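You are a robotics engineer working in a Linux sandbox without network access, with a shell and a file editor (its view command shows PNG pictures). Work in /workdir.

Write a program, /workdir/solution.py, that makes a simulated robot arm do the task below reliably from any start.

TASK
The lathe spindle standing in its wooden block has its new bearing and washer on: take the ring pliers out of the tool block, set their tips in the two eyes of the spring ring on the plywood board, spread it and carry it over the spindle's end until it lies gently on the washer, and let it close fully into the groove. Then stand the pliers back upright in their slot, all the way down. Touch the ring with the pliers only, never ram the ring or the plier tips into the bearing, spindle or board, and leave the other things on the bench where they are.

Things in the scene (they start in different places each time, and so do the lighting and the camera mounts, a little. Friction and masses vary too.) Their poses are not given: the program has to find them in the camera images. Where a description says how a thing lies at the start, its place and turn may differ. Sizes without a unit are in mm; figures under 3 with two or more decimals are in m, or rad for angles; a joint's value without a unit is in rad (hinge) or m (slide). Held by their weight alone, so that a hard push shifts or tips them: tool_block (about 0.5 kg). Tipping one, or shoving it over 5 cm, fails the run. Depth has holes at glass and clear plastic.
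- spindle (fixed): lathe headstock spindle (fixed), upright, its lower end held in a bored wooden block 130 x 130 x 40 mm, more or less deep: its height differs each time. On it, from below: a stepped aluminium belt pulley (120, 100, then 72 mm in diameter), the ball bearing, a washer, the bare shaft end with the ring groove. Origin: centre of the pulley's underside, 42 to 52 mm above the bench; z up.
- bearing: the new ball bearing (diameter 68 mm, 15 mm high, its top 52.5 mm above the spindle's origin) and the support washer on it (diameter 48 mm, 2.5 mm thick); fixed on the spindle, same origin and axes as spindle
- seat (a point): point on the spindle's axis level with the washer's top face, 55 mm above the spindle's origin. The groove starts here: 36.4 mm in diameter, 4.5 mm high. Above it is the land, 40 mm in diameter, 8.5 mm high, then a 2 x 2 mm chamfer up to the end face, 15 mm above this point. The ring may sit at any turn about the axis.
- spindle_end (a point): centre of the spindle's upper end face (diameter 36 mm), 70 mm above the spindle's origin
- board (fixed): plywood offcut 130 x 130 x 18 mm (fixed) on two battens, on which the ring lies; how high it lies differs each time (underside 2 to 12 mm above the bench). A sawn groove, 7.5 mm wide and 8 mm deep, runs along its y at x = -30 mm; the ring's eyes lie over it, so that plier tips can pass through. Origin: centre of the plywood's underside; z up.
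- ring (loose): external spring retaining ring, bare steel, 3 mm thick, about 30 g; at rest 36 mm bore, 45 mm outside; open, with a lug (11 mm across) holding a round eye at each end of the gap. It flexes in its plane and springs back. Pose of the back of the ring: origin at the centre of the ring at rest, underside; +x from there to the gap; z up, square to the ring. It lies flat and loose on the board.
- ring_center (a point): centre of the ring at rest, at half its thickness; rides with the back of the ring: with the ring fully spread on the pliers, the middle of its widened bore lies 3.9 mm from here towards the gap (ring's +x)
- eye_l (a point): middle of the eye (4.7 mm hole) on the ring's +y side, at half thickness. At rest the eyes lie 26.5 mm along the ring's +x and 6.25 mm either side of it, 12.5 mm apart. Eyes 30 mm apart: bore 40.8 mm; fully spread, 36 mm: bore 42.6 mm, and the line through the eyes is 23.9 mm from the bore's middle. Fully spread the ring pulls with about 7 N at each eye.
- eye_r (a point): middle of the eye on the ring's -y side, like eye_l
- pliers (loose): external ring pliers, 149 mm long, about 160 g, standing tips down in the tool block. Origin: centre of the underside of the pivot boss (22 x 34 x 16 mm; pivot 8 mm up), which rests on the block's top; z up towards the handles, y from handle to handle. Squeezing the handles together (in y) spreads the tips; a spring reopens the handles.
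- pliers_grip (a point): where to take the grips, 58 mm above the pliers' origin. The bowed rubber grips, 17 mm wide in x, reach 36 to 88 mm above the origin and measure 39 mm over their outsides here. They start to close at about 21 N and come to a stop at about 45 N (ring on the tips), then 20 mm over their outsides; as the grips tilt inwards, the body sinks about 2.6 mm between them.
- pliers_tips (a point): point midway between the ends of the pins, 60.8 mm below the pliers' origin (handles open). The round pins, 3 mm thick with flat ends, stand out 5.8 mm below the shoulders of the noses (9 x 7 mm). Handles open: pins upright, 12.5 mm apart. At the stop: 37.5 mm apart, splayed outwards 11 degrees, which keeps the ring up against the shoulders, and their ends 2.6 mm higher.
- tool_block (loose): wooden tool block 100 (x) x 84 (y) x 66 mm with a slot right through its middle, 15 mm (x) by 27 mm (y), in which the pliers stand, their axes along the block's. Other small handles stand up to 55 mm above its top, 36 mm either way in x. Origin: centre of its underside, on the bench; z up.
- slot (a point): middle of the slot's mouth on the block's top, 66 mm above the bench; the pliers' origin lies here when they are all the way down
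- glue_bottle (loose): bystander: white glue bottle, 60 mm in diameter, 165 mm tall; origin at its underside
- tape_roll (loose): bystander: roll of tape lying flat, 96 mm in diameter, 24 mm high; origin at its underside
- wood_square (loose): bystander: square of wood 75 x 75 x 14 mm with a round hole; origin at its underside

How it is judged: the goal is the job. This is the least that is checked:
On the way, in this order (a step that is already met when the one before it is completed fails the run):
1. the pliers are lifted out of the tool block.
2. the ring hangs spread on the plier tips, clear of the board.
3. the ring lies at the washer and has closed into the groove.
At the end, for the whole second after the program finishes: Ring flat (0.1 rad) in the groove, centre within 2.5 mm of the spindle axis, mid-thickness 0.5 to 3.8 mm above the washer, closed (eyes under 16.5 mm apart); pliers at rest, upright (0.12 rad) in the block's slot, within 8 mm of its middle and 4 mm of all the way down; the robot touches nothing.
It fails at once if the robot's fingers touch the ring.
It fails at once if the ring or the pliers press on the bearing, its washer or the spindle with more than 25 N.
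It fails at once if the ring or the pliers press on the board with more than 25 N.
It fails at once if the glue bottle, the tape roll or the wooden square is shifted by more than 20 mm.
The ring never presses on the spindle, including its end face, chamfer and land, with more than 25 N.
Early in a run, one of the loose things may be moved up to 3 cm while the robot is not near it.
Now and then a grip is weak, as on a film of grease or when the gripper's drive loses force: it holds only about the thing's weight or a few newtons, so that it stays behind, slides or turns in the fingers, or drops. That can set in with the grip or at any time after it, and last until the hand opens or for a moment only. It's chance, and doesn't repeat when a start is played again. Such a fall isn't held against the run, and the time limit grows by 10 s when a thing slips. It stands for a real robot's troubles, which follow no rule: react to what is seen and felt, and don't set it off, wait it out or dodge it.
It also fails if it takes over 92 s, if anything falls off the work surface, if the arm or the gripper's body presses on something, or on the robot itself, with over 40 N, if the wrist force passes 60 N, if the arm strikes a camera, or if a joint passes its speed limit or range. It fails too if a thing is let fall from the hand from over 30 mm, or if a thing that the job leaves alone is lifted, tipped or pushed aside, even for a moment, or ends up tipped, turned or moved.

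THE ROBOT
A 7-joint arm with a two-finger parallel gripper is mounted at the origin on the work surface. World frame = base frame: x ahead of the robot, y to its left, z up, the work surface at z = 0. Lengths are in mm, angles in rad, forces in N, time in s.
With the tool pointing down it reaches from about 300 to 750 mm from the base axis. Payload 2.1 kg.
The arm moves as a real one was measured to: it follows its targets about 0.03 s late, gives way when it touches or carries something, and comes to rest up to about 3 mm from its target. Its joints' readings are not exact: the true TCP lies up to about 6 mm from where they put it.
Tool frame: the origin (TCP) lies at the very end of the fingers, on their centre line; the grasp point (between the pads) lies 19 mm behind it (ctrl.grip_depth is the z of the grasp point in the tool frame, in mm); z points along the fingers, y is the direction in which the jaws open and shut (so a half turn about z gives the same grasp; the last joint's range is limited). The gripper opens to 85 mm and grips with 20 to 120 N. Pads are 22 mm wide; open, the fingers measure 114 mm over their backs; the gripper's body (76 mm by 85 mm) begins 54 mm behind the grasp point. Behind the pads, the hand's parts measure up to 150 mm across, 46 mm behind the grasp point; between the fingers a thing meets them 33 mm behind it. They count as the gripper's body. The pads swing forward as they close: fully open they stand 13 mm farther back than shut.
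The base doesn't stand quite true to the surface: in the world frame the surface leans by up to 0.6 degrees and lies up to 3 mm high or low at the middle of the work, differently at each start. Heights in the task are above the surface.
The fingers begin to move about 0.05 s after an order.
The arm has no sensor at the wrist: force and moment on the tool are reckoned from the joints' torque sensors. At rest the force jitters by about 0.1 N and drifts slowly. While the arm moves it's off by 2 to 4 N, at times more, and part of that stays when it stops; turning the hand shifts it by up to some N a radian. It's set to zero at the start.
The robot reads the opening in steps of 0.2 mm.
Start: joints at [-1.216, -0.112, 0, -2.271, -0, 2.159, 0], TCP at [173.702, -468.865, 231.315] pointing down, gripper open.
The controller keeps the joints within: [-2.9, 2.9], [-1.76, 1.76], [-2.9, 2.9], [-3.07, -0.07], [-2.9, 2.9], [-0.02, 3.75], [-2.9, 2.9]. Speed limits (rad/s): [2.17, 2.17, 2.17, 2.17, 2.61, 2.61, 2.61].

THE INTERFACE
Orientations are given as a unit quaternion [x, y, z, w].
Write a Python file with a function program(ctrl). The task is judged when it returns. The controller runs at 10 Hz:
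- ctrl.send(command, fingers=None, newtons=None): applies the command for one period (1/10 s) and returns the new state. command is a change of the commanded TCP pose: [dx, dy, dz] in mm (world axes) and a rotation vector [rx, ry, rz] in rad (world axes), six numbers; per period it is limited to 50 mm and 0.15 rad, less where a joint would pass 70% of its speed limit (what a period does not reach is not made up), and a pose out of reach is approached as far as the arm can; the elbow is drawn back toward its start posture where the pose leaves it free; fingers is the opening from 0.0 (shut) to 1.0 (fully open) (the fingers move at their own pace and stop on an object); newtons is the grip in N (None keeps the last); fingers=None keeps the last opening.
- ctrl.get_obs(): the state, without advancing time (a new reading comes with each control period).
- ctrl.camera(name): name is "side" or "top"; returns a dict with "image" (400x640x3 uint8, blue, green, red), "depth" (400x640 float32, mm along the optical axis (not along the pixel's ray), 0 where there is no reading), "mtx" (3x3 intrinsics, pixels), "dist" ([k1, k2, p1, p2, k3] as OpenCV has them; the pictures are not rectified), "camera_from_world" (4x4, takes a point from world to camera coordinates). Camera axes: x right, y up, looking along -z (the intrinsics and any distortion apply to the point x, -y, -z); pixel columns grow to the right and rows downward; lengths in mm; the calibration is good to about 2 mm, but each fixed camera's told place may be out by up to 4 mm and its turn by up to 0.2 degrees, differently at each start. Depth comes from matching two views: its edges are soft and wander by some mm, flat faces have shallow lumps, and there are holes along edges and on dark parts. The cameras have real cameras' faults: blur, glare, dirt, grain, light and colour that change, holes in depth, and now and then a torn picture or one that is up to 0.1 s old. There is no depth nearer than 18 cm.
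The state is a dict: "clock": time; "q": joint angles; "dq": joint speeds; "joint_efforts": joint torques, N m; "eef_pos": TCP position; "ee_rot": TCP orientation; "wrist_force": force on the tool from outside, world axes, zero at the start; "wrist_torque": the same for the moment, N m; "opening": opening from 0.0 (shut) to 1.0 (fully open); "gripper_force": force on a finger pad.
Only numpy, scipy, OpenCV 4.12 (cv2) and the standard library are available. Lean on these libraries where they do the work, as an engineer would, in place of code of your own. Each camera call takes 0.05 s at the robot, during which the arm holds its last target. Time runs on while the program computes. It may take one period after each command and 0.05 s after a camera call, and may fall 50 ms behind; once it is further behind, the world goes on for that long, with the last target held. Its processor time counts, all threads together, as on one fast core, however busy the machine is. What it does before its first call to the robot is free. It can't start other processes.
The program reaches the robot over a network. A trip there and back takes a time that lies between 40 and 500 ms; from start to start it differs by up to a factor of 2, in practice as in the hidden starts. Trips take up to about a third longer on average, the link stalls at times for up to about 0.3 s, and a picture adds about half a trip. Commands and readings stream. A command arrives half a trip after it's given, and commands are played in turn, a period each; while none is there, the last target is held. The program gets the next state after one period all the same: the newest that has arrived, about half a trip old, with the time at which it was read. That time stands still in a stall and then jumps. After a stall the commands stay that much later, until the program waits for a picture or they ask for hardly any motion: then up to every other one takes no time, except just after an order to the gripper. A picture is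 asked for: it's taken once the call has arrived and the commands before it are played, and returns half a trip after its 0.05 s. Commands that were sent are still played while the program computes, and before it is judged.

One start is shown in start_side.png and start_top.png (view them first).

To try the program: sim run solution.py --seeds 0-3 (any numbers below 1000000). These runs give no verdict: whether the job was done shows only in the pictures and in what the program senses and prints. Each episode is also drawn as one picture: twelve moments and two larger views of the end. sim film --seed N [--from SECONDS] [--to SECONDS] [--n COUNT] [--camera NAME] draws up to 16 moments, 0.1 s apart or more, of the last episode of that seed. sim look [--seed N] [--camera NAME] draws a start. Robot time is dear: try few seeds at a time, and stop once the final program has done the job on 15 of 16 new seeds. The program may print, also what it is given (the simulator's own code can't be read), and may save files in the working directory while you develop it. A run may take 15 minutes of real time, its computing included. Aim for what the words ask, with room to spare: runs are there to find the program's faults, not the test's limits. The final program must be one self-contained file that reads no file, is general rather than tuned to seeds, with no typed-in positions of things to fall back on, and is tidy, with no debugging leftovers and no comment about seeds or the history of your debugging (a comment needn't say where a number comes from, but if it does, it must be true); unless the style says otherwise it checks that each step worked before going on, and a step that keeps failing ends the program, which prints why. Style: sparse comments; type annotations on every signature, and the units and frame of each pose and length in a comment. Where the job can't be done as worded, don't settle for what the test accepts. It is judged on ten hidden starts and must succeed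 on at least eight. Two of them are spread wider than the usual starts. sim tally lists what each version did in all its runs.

View /workdir/start_side.png

View /workdir/start_top.png

```bash
cd /workdir; ls -la; sim --help; sim run --help; sim film --help; sim look --help; nproc; python3 -c "import cv2, scipy, numpy; print(cv2.__version__, scipy.__version__, numpy.__version__)"
```

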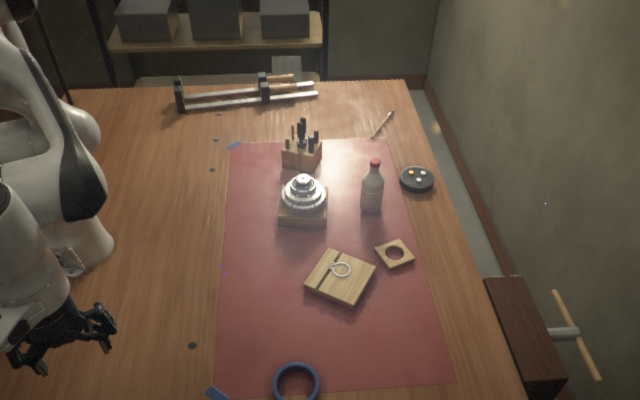

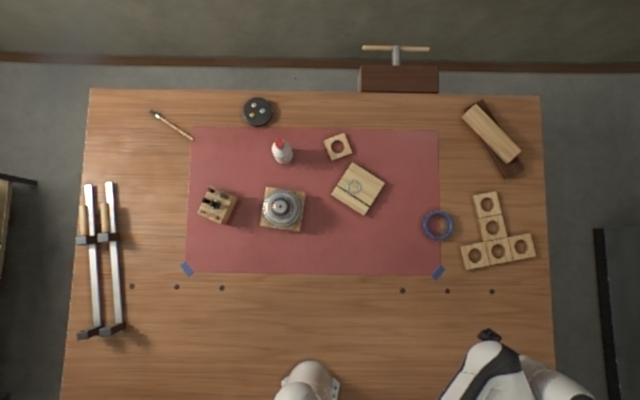

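```text
total 576
drwxr-xr-x  3 agent agent   4096 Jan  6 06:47 .
drwxr-xr-x 23 root  root    4096 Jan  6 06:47 ..
drwxr-xr-x  2 agent agent   4096 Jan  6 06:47 pics
-rw-r--r--  1 agent agent 310481 Jan  1  1970 start_side.png
-rw-r--r--  1 agent agent 265876 Jan  1  1970 start_top.png
usage: sim [-h] {run,look,film,tally} ...

positional arguments:
  {run,look,film,tally}

options:
  -h, --help            show this help message and exit
usage: sim run [-h] [--seeds SEEDS] [--film] program

positional arguments:
  program

options:
  -h, --help     show this help message and exit
  --seeds SEEDS
  --film
usage: sim film [-h] [--seed SEED] [--from START] [--to STOP] [--n N]
                [--camera CAMERA]

options:
  -h, --help       show this help message and exit
  --seed SEED
  --from START
  --to STOP
  --n N
  --camera CAMERA
usage: sim look [-h] [--seed SEED] [--camera CAMERA]

options:
  -h, --help       show this help message and exit
  --seed SEED
  --camera CAMERA
4
4.12.0 1.16.1 2.3.5
```

```bash
cd /workdir; mkdir -p data; cat > grab.py <<'E'
import numpy as np, pickle, time, os
def program(ctrl):
    o=ctrl.get_obs(); print(o, ctrl.grip_depth, [a for a in dir(ctrl) if not a.startswith('_')])
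    fr=[]
    for i in range(6):
        for n in ('top','side'):
            c=ctrl.camera(n); c['name']=n; c['t']=ctrl.get_obs()['clock']; fr.append(c)
    print([round(c['t'],2) for c in fr])
    for c in fr[:2]: print(c['mtx'],c['dist'],c['camera_from_world'])
    k=len(os.listdir('data'))
    pickle.dump(fr,open('data/g%d.pkl'%k,'wb'))
    print(k)
E
sim run grab.py --seeds 0; ls pics data; sim look --seed 1; sim look --seed 1 --camera foo; sim tally
```

```text
seed 0: ran (3.09 s)
  peaks (forces smoothed over 0.04 s; joint_speed as a share of its limit): {'wrist_N': 0.05, 'joint_speed': 0.0}
  printed:
    {'clock': 0.0, 'q': array([-1.21600317e+00, -1.12249554e-01,  2.25549579e-05, -2.27270722e+00,
           -4.25754084e-05,  2.15868469e+00,  6.06061015e-06]), 'dq': array([-0.00161176, -0.0005899 , -0.0012626 , -0.00048281,  0.00075645,
            0.00230699,  0.00054672]), 'joint_efforts': array([ -0.07169631, -26.34165391,  -0.17016586,  23.29121843,
             0.58428019,   2.76354298,  -0.05764206]), 'eef_pos': array([ 173.39441297, -468.03031729,  230.73045484]), 'ee_rot': array([ 8.20802307e-01, -5.71211682e-01, -7.38461432e-04, -4.90808025e-04]), 'wrist_force': array([0., 0., 0.]), 'wrist_torque': array([-0.00279954, -0.00181085, -0.00421096]), 'gripper_force': 0.0, 'opening': 0.9988992974238876} -18.700000000000003 ['MotionError', 'camera', 'get_obs', 'grip_depth', 'send']
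    [0.12, 0.26, 0.45, 0.59, 0.75, 0.88, 1.03, 1.18, 1.32, 1.47, 1.62, 1.76]
    [[363.35555556   0.         319.5       ]
     [  0.         363.35555556 199.5       ]
     [  0.           0.           1.        ]] [-0.05  0.06  0.    0.    0.  ] [[-5.91355124e-03 -9.99976623e-01 -3.43256230e-03 -3.07882421e+01]
     [ 9.92741023e-01 -6.28304787e-03  1.20107387e-01 -6.11102530e+02]
     [-1.20126146e-01 -2.69738423e-03  9.92754971e-01 -1.16775030e+03]
     [ 0.00000000e+00  0.00000000e+00  0.00000000e+00  1.00000000e+00]]
    [[507.33333333   0.         325.72222222]
     [  0.         507.33333333 213.27777778]
     [  0.           0.           1.        ]] [-0.0193  0.      0.      0.      0.    ] [[ 9.95988767e-01 -8.92477306e-02  6.42020922e-03 -6.07026965e+02]
     [ 5.76294724e-02  6.94711701e-01  7.16975939e-01 -8.38440294e+01]
     [-6.84486699e-02 -7.13729988e-01  6.97068350e-01 -1.29549126e+03]
     [ 0.00000000e+00  0.00000000e+00  0.00000000e+00  1.00000000e+00]]
    0
1 run
data:
g0.pkl

pics:
picture: /workdir/pics/look_1.png
version 1, grab.py: 1 runs, on seeds 0; peak wrist force 0 N, highest fall 0 mm, largest shift of a thing to be left alone 0 mm
The program as it stands hasn't run.
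refused: cameras: side, top
```

```bash
cd /workdir; cat > v.py <<'E'
import pickle,cv2,numpy as np,sys
fr=pickle.load(open('data/g0.pkl','rb'))
out=[]
for n,(x0,y0) in (('top',(185,135)),('side',(245,105))):
    F=[c for c in fr if c['name']==n]
    im=np.mean([c['image'] for c in F],0).astype(np.uint8)
    d=np.array([c['depth'] for c in F]); 
    W,H=(210,110) if n=='top' else (160,210)
    s=7 if n=='top' else 5
    a=cv2.resize(im[y0:y0+H,x0:x0+W],None,fx=s,fy=s,interpolation=cv2.INTER_CUBIC)
    K=F[0]['mtx'];T=np.linalg.inv(F[0]['camera_from_world'])
    u,v=np.meshgrid(np.arange(640.),np.arange(400.))
    p=cv2.undistortPoints(np.stack([u,v],-1).reshape(-1,1,2),K,F[0]['dist']).reshape(400,640,2)
    dd=d[0]
    P=np.stack([p[...,0]*dd,-p[...,1]*dd,-dd],-1)@T[:3,:3].T+T[:3,3]
    z=P[...,2]; print(T[:3,3])
    zc=cv2.applyColorMap(np.clip((z+10)/160*255,0,255).astype(np.uint8),cv2.COLORMAP_TURBO); zc[dd==0]=0
    b=cv2.resize(zc[y0:y0+H,x0:x0+W],None,fx=s,fy=s,interpolation=cv2.INTER_NEAREST)
    cv2.imwrite('pics/z_%s.png'%n,np.vstack([a,b]) if n=='top' else np.hstack([a,b]))
    m=(d>0).all(0); print('temporal std',np.median(d.std(0)[m]), 'img', np.median(np.std([c['image'] for c in F],0)))
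    print(np.round(z[y0+H-12:y0+H-2,x0+10:x0+30],1))
E
python3 v.py
```

View /workdir/pics/z_top.png

View /workdir/pics/z_side.png

View /workdir/pics/look_1.png

```text
[ 466.20713984  -37.77698005 1232.58216021]
temporal std 3.8637092 img 1.4907119849998596
[[  76.4   74.5   70.3   77.4   84.3   82.5   77.3   75.9   84.1   76.9
    73.4   72.8   72.5   69.7   68.5   66.9   63.4   59.2   61.2   60.9]
 [  66.5   67.6   71.8   82.7   76.8   75.2   69.5   71.2   69.3   66.1
    65.8   67.3   68.6   62.8   66.1   66.7   65.5   68.1   62.2   55.8]
 [  67.8   66.9   66.3   70.8   71.7   67.9   67.4   70.2   71.9   64.8
    73.    61.3   65.6   63.9   63.1   66.    57.1   61.4   53.9   46.5]
 [  60.3   67.6   63.8   64.9   65.9   62.6   65.1   64.9   66.6   61.
    62.3   57.4   60.6   58.3   59.8   61.6   56.4   53.9   52.    44.7]
 [  51.6   53.8   60.5   61.6   55.    57.9   55.3   58.3   56.9   52.8
    52.4   50.3   50.8   53.8   52.9   49.5   51.2   49.6   48.    45.8]
 [  33.1   45.9   52.3   55.2   54.8   51.7   49.7   48.    48.9   47.5
    46.8   45.8   45.1   48.4   49.3   52.9   48.8   50.9   47.    43.4]
 [  19.6   23.2   41.7   51.2   49.1   47.9   46.6   47.6   46.4   46.1
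    48.2   45.9   48.4   45.    41.3   48.8   50.4   42.8   40.2   37.8]
 [   7.4    7.1   27.7   44.1   42.5   47.7   45.8   45.6   47.2   49.7
    48.4   46.1   47.5   39.3   43.3   45.8   47.2   48.3   36.7   31.9]
 [   5.1    2.6   15.2   26.5   43.2   52.1   42.9   47.1   46.    48.1
    50.    46.8   49.3   44.7   40.1   40.5   39.1   40.9   35.8   21.1]
 [   6.7    6.8    5.7   15.6 1232.6   45.    47.1   46.7   48.    46.3
    51.3   50.9   50.7   50.    44.5   37.    37.6   32.7   22.8   15.5]]
[ 520.74927172 -920.55931157  967.05734587]
temporal std 3.0987353 img 1.0671873729054748
[[-2.500e+00  1.300e+00  2.500e+00  2.100e+00  2.300e+00  2.200e+00
  -2.000e+00  1.400e+00  7.000e-01  2.900e+00  7.000e-01  1.210e+01
   9.671e+02  4.040e+01  4.840e+01  4.990e+01  4.700e+01  5.160e+01
   5.520e+01  5.660e+01]
 [ 1.400e+00  1.700e+00  2.200e+00  2.700e+00  2.400e+00  3.000e+00
   5.000e-01 -0.000e+00 -1.400e+00  1.000e+00  1.800e+00  8.100e+00
   9.671e+02  3.700e+01  4.030e+01  4.260e+01  4.630e+01  4.890e+01
   5.160e+01  5.240e+01]
 [ 3.000e-01  0.000e+00  4.100e+00  6.700e+00  2.100e+00  3.400e+00
  -1.000e-01 -1.100e+00 -1.200e+00  3.100e+00 -1.000e-01  8.500e+00
   9.671e+02  3.190e+01  3.560e+01  3.910e+01  3.880e+01  4.180e+01
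   4.080e+01  4.440e+01]
 [ 1.000e-01  2.300e+00  4.600e+00  6.000e-01 -1.200e+00  1.000e+00
   1.500e+00  3.500e+00  4.000e-01  1.700e+00  1.800e+00  1.090e+01
   2.310e+01  2.990e+01  2.980e+01  3.310e+01  3.410e+01  3.840e+01
   3.850e+01  3.960e+01]
 [-3.400e+00  7.000e-01  3.000e-01  1.100e+00  1.800e+00 -6.000e-01
   9.000e-01  6.200e+00 -1.400e+00 -4.000e-01  1.100e+00  8.200e+00
   9.671e+02  2.100e+01  2.790e+01  3.070e+01  3.220e+01  3.850e+01
   3.730e+01  3.820e+01]
 [-1.200e+00  6.000e-01 -1.800e+00  3.900e+00  1.000e-01 -3.000e-01
   3.800e+00  1.600e+00  2.300e+00 -6.000e-01  9.000e-01  5.000e-01
   1.070e+01  1.590e+01  2.030e+01  2.480e+01  2.660e+01  2.880e+01
   2.940e+01  3.150e+01]
 [-3.000e-01 -4.500e+00 -8.000e-01  8.000e-01  1.700e+00 -1.600e+00
   1.400e+00 -2.300e+00 -5.000e-01  2.800e+00 -1.100e+00  4.800e+00
   8.700e+00  1.540e+01  1.720e+01  2.140e+01  2.070e+01  2.300e+01
   2.700e+01  3.020e+01]
 [-3.600e+00  5.000e-01 -1.000e-01  4.000e-01 -7.000e-01  2.000e+00
   3.000e-01  1.000e+00  1.000e-01 -1.400e+00  8.000e-01  5.800e+00
   5.500e+00  1.010e+01  1.880e+01  1.840e+01  2.170e+01  2.010e+01
   2.500e+01  2.420e+01]
 [-1.800e+00  2.100e+00 -1.200e+00 -2.300e+00 -1.000e+00  2.200e+00
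   1.800e+00  2.100e+00  1.000e-01  1.100e+00  2.900e+00  1.600e+00
   1.400e+00  1.050e+01  1.250e+01  1.600e+01  1.550e+01  1.650e+01
   2.200e+01  2.070e+01]
 [ 2.400e+00 -6.000e-01 -2.000e-01  1.300e+00  1.700e+00  1.500e+00
   5.000e-01  2.300e+00 -1.200e+00  9.000e-01 -1.200e+00 -9.000e-01
   2.200e+00  5.200e+00  6.100e+00  8.000e+00  1.100e+01  1.150e+01
   1.700e+01  1.740e+01]]
```

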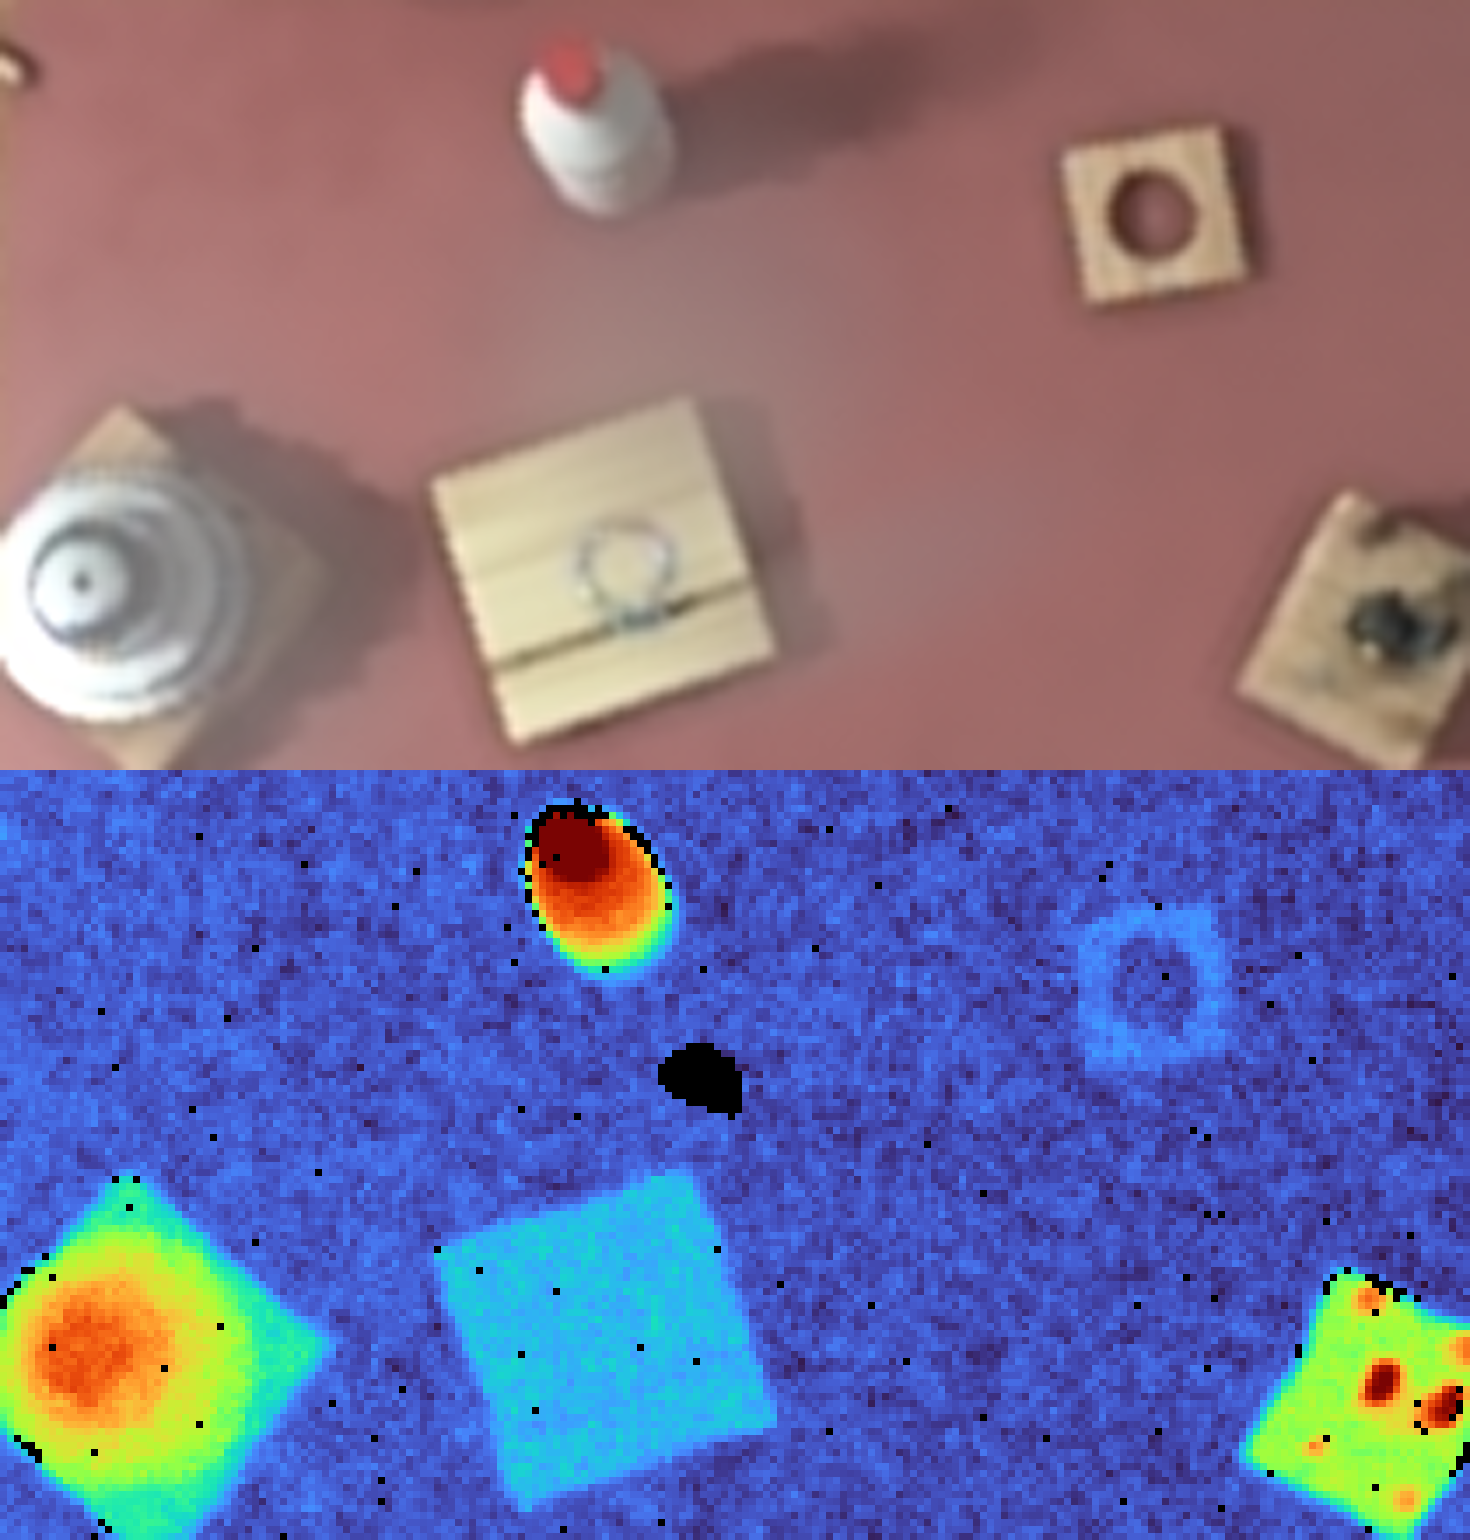

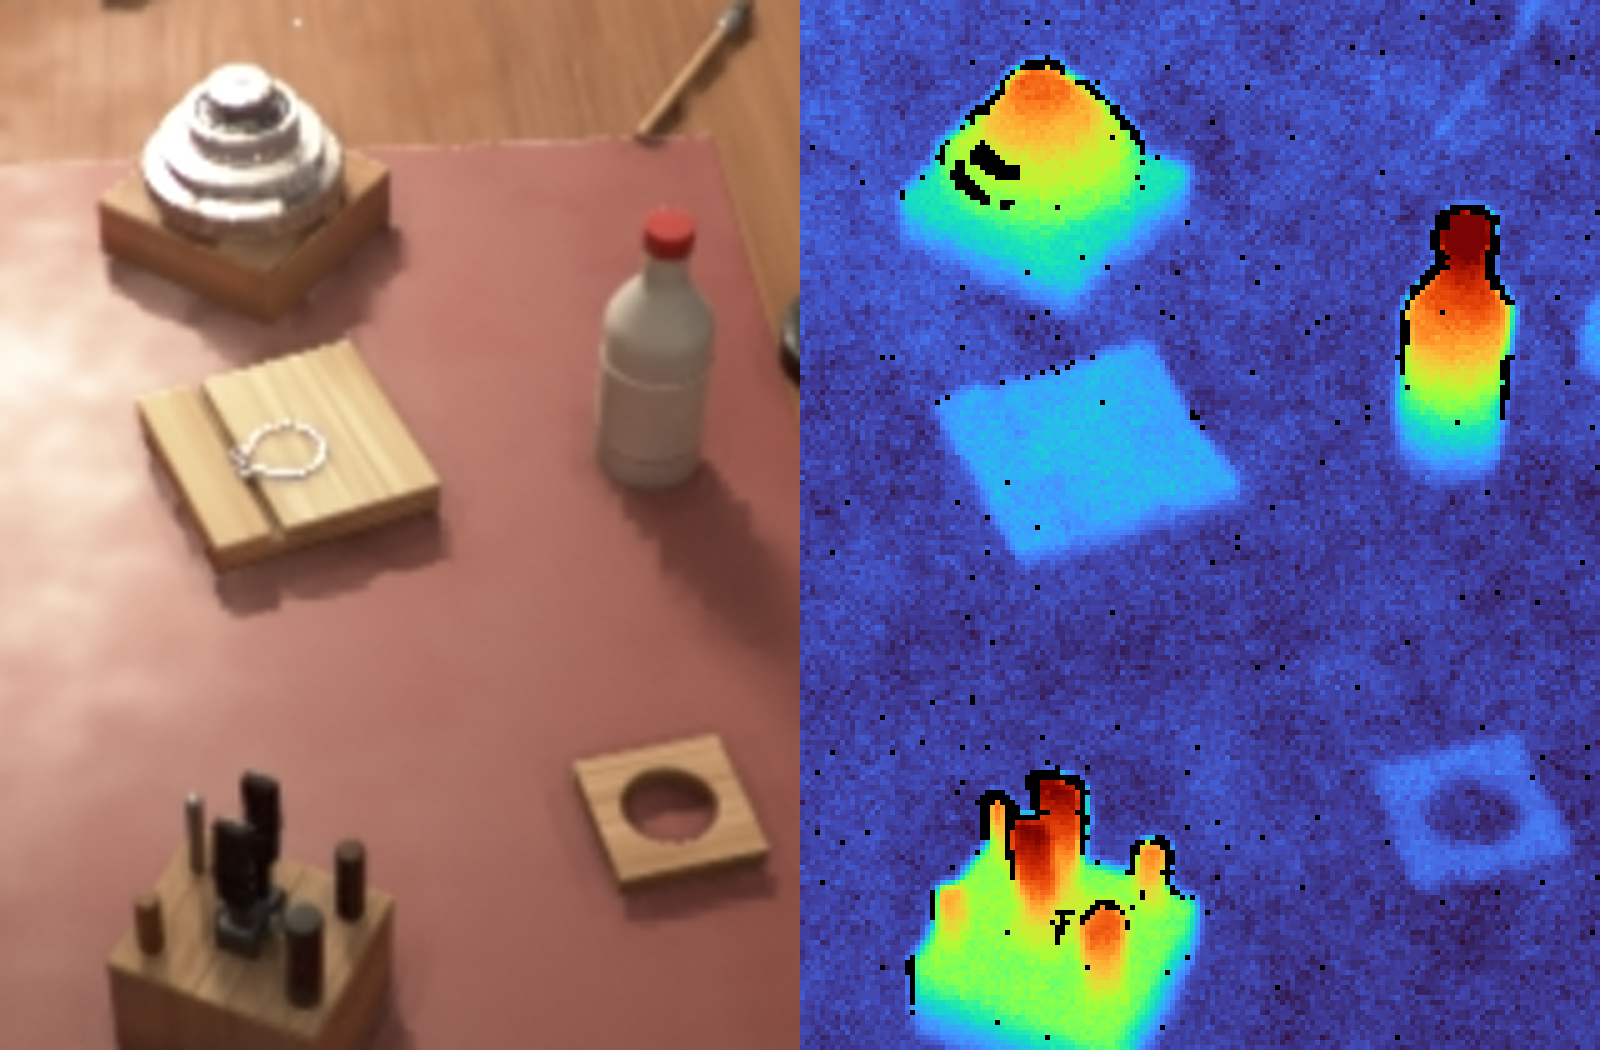

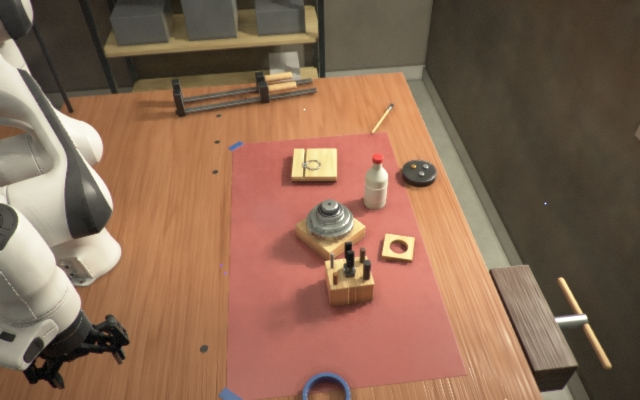

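```bash
cd /workdir; cat > grab.py <<'E'
import numpy as np, pickle, time, os
def program(ctrl):
    fr=[]
    for i in range(5):
        for n in ('top','side'):
            c=ctrl.camera(n); c['name']=n; c['t']=ctrl.get_obs()['clock']; fr.append(c)
    print([round(c['t'],2) for c in fr])
    k='%d'%(abs(fr[0]['camera_from_world'][0,3])*1000)
    pickle.dump(fr,open('data/g_%s.pkl'%k,'wb'))
    print(k)
E
sim run grab.py --seeds 1-9 | tee log.txt; ls data pics
```

```text
seed 1: ran (2.46 s)
  peaks (forces smoothed over 0.04 s; joint_speed as a share of its limit): {'wrist_N': 0.08, 'joint_speed': 0.0}
  printed:
    [0.1, 0.21, 0.33, 0.44, 0.56, 0.68, 0.79, 0.9, 1.02, 1.14]
    11147
seed 2: ran (2.49 s)
  peaks (forces smoothed over 0.04 s; joint_speed as a share of its limit): {'wrist_N': 0.05, 'joint_speed': 0.0}
  printed:
    [0.09, 0.23, 0.33, 0.45, 0.58, 0.7, 0.82, 0.94, 1.05, 1.18]
    43873
seed 3: ran (2.6 s)
  peaks (forces smoothed over 0.04 s; joint_speed as a share of its limit): {'wrist_N': 0.06, 'joint_speed': 0.0}
  printed:
    [0.11, 0.23, 0.37, 0.49, 0.62, 0.75, 0.88, 1.01, 1.13, 1.27]
    19850
seed 4: ran (2.43 s)
  peaks (forces smoothed over 0.04 s; joint_speed as a share of its limit): {'wrist_N': 0.04, 'joint_speed': 0.0}
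  printed:
    [0.1, 0.22, 0.33, 0.44, 0.56, 0.67, 0.78, 0.89, 1.0, 1.12]
    19683
seed 5: ran (2.62 s)
  peaks (forces smoothed over 0.04 s; joint_speed as a share of its limit): {'wrist_N': 0.06, 'joint_speed': 0.0}
  printed:
    [0.11, 0.23, 0.37, 0.5, 0.63, 0.77, 0.9, 1.03, 1.17, 1.29]
    23712
seed 6: ran (2.82 s)
  peaks (forces smoothed over 0.04 s; joint_speed as a share of its limit): {'wrist_N': 0.06, 'joint_speed': 0.0}
  printed:
    [0.11, 0.24, 0.38, 0.51, 0.64, 0.78, 0.92, 1.22, 1.36, 1.49]
    40347
seed 7: ran (2.63 s)
  peaks (forces smoothed over 0.04 s; joint_speed as a share of its limit): {'wrist_N': 0.04, 'joint_speed': 0.0}
  printed:
    [0.11, 0.23, 0.37, 0.5, 0.62, 0.77, 0.9, 1.02, 1.17, 1.3]
    25091
seed 8: ran (2.47 s)
  peaks (forces smoothed over 0.04 s; joint_speed as a share of its limit): {'wrist_N': 0.06, 'joint_speed': 0.0}
  printed:
    [0.09, 0.22, 0.33, 0.44, 0.57, 0.68, 0.8, 0.92, 1.03, 1.15]
    58906
seed 9: ran (2.89 s)
  peaks (forces smoothed over 0.04 s; joint_speed as a share of its limit): {'wrist_N': 0.05, 'joint_speed': 0.0}
  printed:
    [0.12, 0.28, 0.45, 0.6, 0.72, 0.93, 1.07, 1.24, 1.4, 1.56]
    11769
9 run
data:
g0.pkl
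g_11147.pkl
g_11769.pkl
g_19683.pkl
g_19850.pkl
g_23712.pkl
g_25091.pkl
g_40347.pkl
g_43873.pkl
g_58906.pkl

pics:
look_1.png
z_side.png
z_top.png
```

```bash
cd /workdir; i=1; for k in 11147 43873 19850 19683 23712 40347 25091 58906 11769; do mv data/g_$k.pkl data/g$i.pkl; i=$((i+1)); done
cat > v.py <<'E'
import pickle,cv2,numpy as np,sys
A=[];B=[]
for s in range(10):
    fr=pickle.load(open('data/g%d.pkl'%s,'rb'))
    for n,L,(x0,y0,W,H) in (('top',A,(160,110,320,180)),('side',B,(200,90,260,280))):
        F=[c for c in fr if c['name']==n]
        im=np.median([c['image'] for c in F],0).astype(np.uint8)
        L.append(cv2.resize(im[y0:y0+H,x0:x0+W],None,fx=1.6,fy=1.6,interpolation=cv2.INTER_CUBIC))
        print(s,n,np.round(np.linalg.inv(F[0]['camera_from_world'])[:3,3]),F[0]['mtx'][0,0],F[0]['dist'])
A+= [A[0]*0]*2
cv2.imwrite('pics/a.png',np.vstack([np.hstack(A[i:i+3]) for i in range(0,12,3)]))
cv2.imwrite('pics/b.png',np.vstack([np.hstack(B[i:i+5]) for i in range(0,10,5)]))
E
python3 v.py
```

View /workdir/pics/a.png

View /workdir/pics/b.png

```text
0 top [ 466.  -38. 1233.] 363.35555555555555 [-0.05  0.06  0.    0.    0.  ]
0 side [ 521. -921.  967.] 507.33333333333337 [-0.0193  0.      0.      0.      0.    ]
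1 top [ 460.  -21. 1254.] 363.35555555555555 [-0.05  0.06  0.    0.    0.  ]
1 side [ 528. -900.  986.] 507.33333333333337 [-0.0193  0.      0.      0.      0.    ]
2 top [ 457.  -13. 1257.] 363.35555555555555 [-0.05  0.06  0.    0.    0.  ]
2 side [ 514. -905. 1000.] 507.33333333333337 [-0.0193  0.      0.      0.      0.    ]
3 top [ 461.  -24. 1253.] 363.35555555555555 [-0.05  0.06  0.    0.    0.  ]
3 side [ 491. -896.  963.] 507.33333333333337 [-0.0193  0.      0.      0.      0.    ]
4 top [ 460.  -31. 1259.] 363.35555555555555 [-0.05  0.06  0.    0.    0.  ]
4 side [ 541. -926. 1004.] 507.33333333333337 [-0.0193  0.      0.      0.      0.    ]
5 top [ 461.  -20. 1243.] 363.35555555555555 [-0.05  0.06  0.    0.    0.  ]
5 side [ 503. -911.  979.] 507.33333333333337 [-0.0193  0.      0.      0.      0.    ]
6 top [ 497.  -38. 1247.] 363.35555555555555 [-0.05  0.06  0.    0.    0.  ]
6 side [ 529. -917.  983.] 507.33333333333337 [-0.0193  0.      0.      0.      0.    ]
7 top [ 444.  -39. 1236.] 363.35555555555555 [-0.05  0.06  0.    0.    0.  ]
7 side [ 499. -928.  982.] 507.33333333333337 [-0.0193  0.      0.      0.      0.    ]
8 top [ 485.  -10. 1248.] 363.35555555555555 [-0.05  0.06  0.    0.    0.  ]
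8 side [ 538. -911. 1008.] 507.33333333333337 [-0.0193  0.      0.      0.      0.    ]
9 top [ 467.  -18. 1256.] 363.35555555555555 [-0.05  0.06  0.    0.    0.  ]
9 side [ 541. -896.  995.] 507.33333333333337 [-0.0193  0.      0.      0.      0.    ]
```

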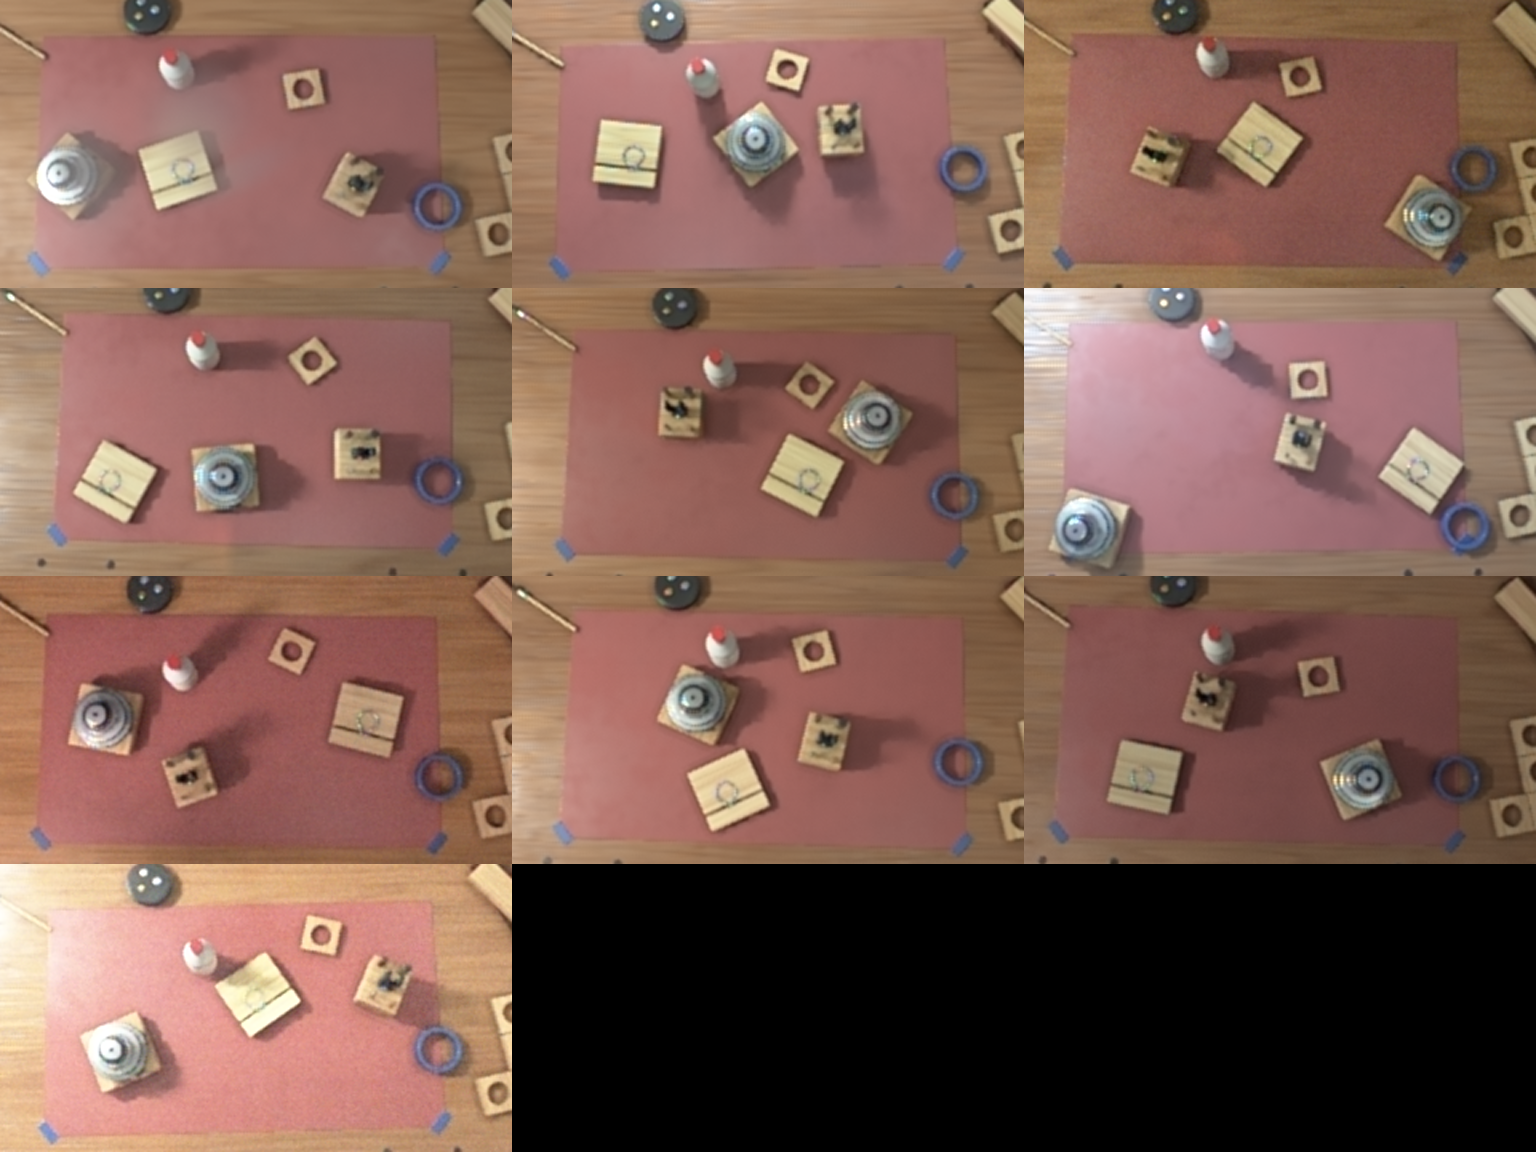

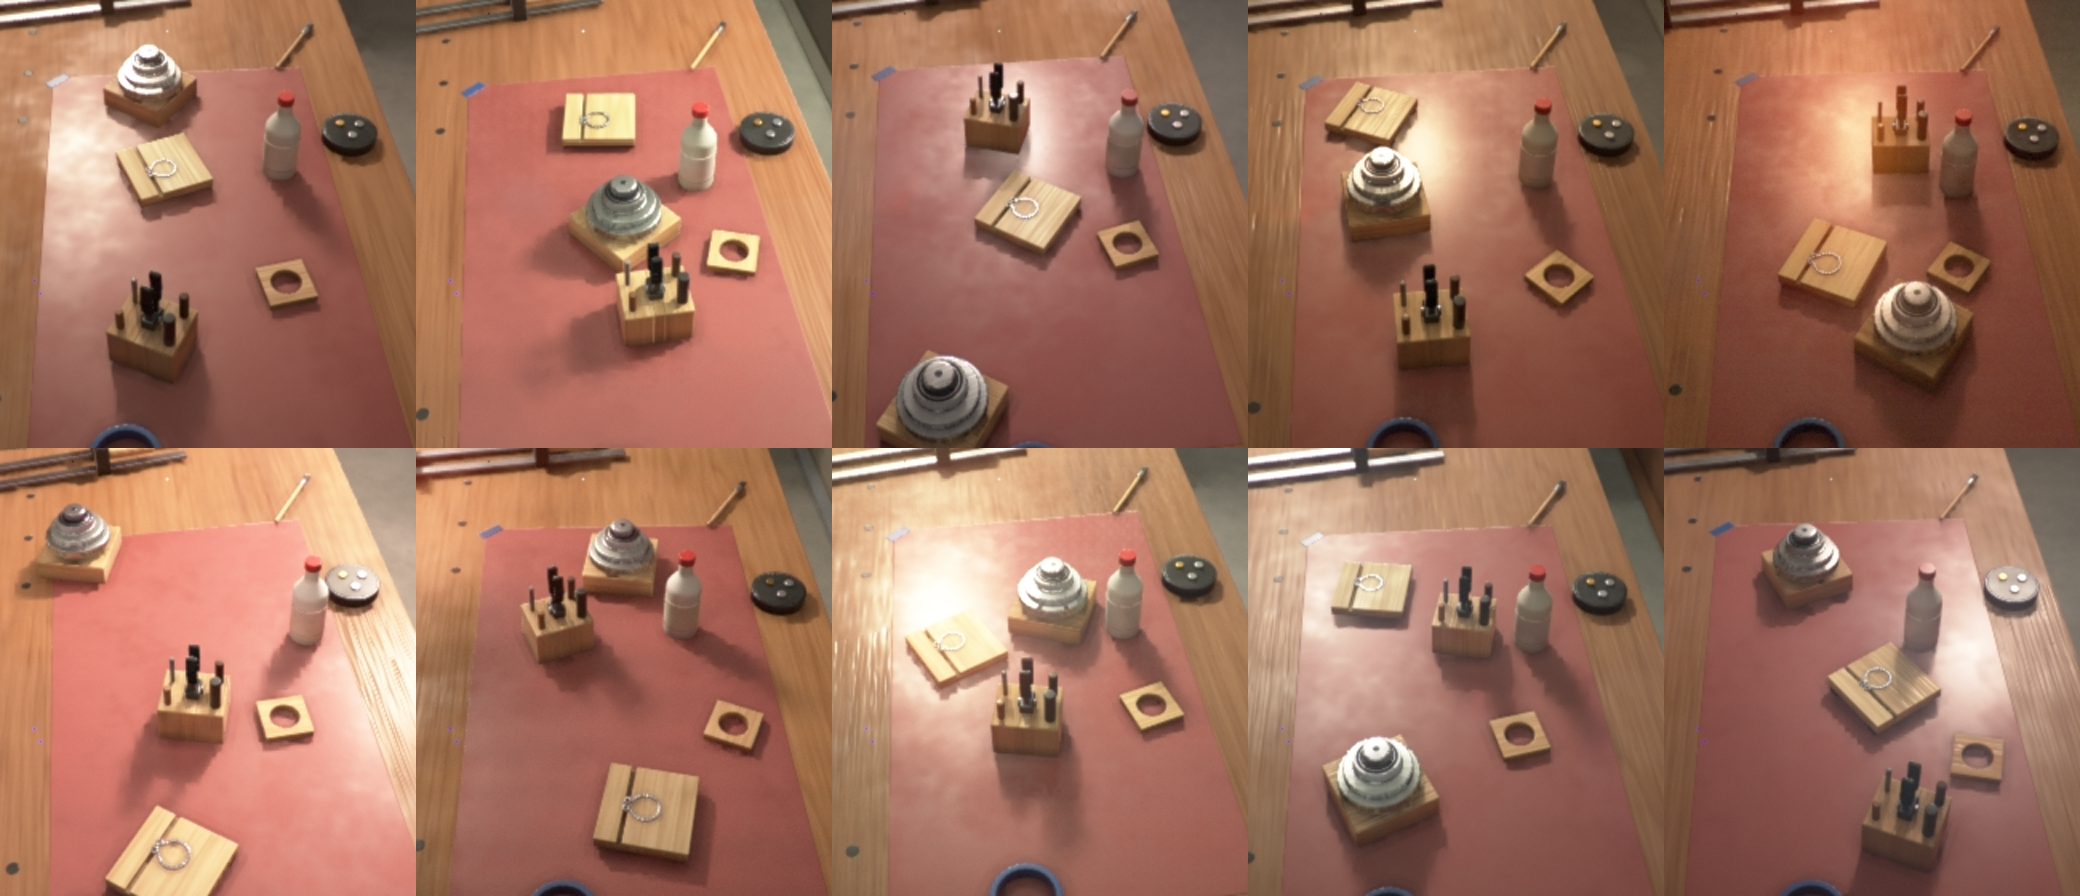

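```bash
cd /workdir; cat > vis.py <<'E'
from __future__ import annotations
import cv2, numpy as np
from scipy.optimize import least_squares
from scipy.spatial.transform import Rotation
cv2.setNumThreads(1)
Array=np.ndarray

class View:
    def __init__(self, frames):
        f=frames[0]
        self.mtx=np.asarray(f['mtx'],float); self.dist=np.asarray(f['dist'],float)
        t=np.diag([1.,-1,-1,1])@f['camera_from_world']
        self.rot,self.shift=t[:3,:3],t[:3,3]
        self.eye=-self.rot.T@self.shift
        self.frames=frames
        self.image=np.median([f['image'] for f in frames],0).astype(np.float32)
    def project(self,p):
        c=np.asarray(p,float)@self.rot.T+self.shift
        xy=c[...,:2]/c[...,2:]
        r2=(xy**2).sum(-1,keepdims=True)
        return xy*(1+self.dist[0]*r2+self.dist[1]*r2**2)*np.diag(self.mtx)[:2]+self.mtx[:2,2]
    def rays(self,uv):
        xy=cv2.undistortPoints(np.asarray(uv,np.float64).reshape(-1,1,2),self.mtx,self.dist)[:,0]
        return np.c_[xy,np.ones(len(xy))]@self.rot
    def cloud(self):
        d=np.array([f['depth'] for f in self.frames]); n=(d>0).sum(0)
        v,u=np.nonzero(n*2>len(d))
        return self.eye+self.rays(np.c_[u,v])*(d.sum(0)[v,u]/n[v,u])[:,None]

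def in_reach(p):
    r=np.hypot(p[...,0],p[...,1])
    return (r>250)&(r<830)&(p[...,0]>180)
def bench_plane(p):
    p=p[in_reach(p)&(np.abs(p[:,2])<20)][::5]
    a=np.c_[p[:,:2],np.ones(len(p))]; keep=np.ones(len(p),bool)
    for tol in (8,5,4):
        c=np.linalg.lstsq(a[keep],p[keep,2],rcond=None)[0]; keep=np.abs(a@c-p[:,2])<tol
    return c
CELL=4.0; LO=np.array([150.,-700]); N=(180,350)
def height_map(p,plane):
    ij=np.floor((p[:,:2]-LO)/CELL).astype(int); ok=((ij>=0)&(ij<N)).all(1)&in_reach(p)
    h=np.full(N,-99,np.float32)
    np.maximum.at(h,tuple(ij[ok].T),(p[:,2]-p[:,:2]@plane[:2]-plane[2])[ok])
    return np.where(h<-90,cv2.dilate(h,np.ones((3,3))),h)
def share(h,lo,hi,r0,r1):
    n=int(r1/CELL)+1; r=np.hypot(*np.mgrid[-n:n+1,-n:n+1])*CELL
    k=((r>=r0)&(r<=r1)).astype(np.float32)
    return cv2.filter2D(((h>lo)&(h<hi)).astype(np.float32),-1,k/k.sum())
def peak(s):
    s=cv2.GaussianBlur(s,(0,0),1.5)
    ij=np.unravel_index(s.argmax(),s.shape); return LO+(np.array(ij)+.5)*CELL,s.max()
def coarse(top):
    p=top.cloud(); plane=bench_plane(p); h=height_map(p,plane)
    sp=peak(share(h,98,132,0,20)*share(h,48,100,38,56))
    bo=peak(share(h,15,36,0,64)*(1-.5*share(h,15,36,85,100)))
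    bl=peak(share(h,58,75,22,42)*share(h,110,175,0,22).clip(0,.15)/.15*(1-share(h,56,999,68,85)))
    return p,plane,h,sp,bo,bl
if __name__=='__main__':
    import pickle,time
    out=[]
    for s in range(10):
        fr=pickle.load(open('data/g%d.pkl'%s,'rb'))
        t=time.process_time()
        top=View([c for c in fr if c['name']=='top'][:3]); side=View([c for c in fr if c['name']=='side'][:3])
        p,plane,h,sp,bo,bl=coarse(top)
        pl2=bench_plane(side.cloud())
        print(s,np.round([plane[0]*1e3,plane[1]*1e3,plane@[500,0,1],pl2[0]*1e3,pl2[1]*1e3,pl2@[500,0,1]],1),sp,bo,bl,round(time.process_time()-t,2))
        im=cv2.applyColorMap(np.clip((h+10)*1.5,0,255).astype(np.uint8),cv2.COLORMAP_TURBO)
        im=cv2.resize(im,None,fx=1.5,fy=1.5)
        for q,c in ((sp,(255,255,255)),(bo,(0,0,255)),(bl,(255,0,255))):
            cv2.circle(im,tuple(((q[0]-LO)/CELL*1.5)[::-1].astype(int).tolist()),3,c,-1)
        out.append(im)
    out+=[out[0]*0]*2
    cv2.imwrite('pics/a.png',np.vstack([np.hstack(out[i:i+3]) for i in range(0,12,3)]))
E
python3 vis.py
```

View /workdir/pics/a.png

```text
0 [ 0.6  6.9  4.1 -2.7  7.2  0.3] (array([548., 350.]), np.float32(0.8759989)) (array([560., 130.]), np.float32(0.9535662)) (array([ 524., -238.]), np.float32(0.71576244)) 0.38
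1 [-9.6  2.3  2.9 -8.5 -1.4  1. ] (array([612.,   2.]), np.float32(0.9096275)) (array([596., 278.]), np.float32(0.9561576)) (array([ 632., -174.]), np.float32(0.6902784)) 0.51
2 [ 4.8  6.8  3.9  4.4  7.7 -1.8] (array([ 460., -354.]), np.float32(0.9442518)) (array([612.,   6.]), np.float32(0.93079555)) (array([576., 214.]), np.float32(0.7096119)) 0.52
3 [11.   0.6 -0.8 11.1 -1.2 -7.6] (array([492.,  54.]), np.float32(0.94123673)) (array([480., 290.]), np.float32(0.95059633)) (array([ 544., -218.]), np.float32(0.7021956)) 0.51
4 [-4.7 -0.2 -1.7 -8.1  0.   1.9] (array([ 644., -230.]), np.float32(0.9281409)) (array([528., -86.]), np.float32(0.9589272)) (array([652., 174.]), np.float32(0.6745463)) 0.49
5 [ 0.2  9.3 -2.6  1.  10.1  1.7] (array([408., 366.]), np.float32(0.93808043)) (array([ 516., -330.]), np.float32(0.95052516)) (array([580., -74.]), np.float32(0.7522095)) 0.53
6 [-5.9  0.5  3.3 -3.4  1.4  3.2] (array([612., 282.]), np.float32(0.87848437)) (array([ 620., -270.]), np.float32(0.95280236)) (array([492.,  98.]), np.float32(0.7581613)) 0.46
7 [ 9.1  7.6 -1.5  4.9  8.5  2.8] (array([640., 138.]), np.float32(0.94210446)) (array([464.,  70.]), np.float32(0.9179718)) (array([ 564., -126.]), np.float32(0.72593665)) 0.48
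8 [-2.9 -1.8  3.2 -4.2 -2.8  0.7] (array([ 488., -218.]), np.float32(0.9441949)) (array([480., 238.]), np.float32(0.95324874)) (array([640., 106.]), np.float32(0.716456)) 0.48
9 [-4.8 -3.8  1.2 -7.6 -0.3 -4.3] (array([532., 262.]), np.float32(0.88878083)) (array([652., -34.]), np.float32(0.95256734)) (array([ 656., -302.]), np.float32(0.6135432)) 0.51
```

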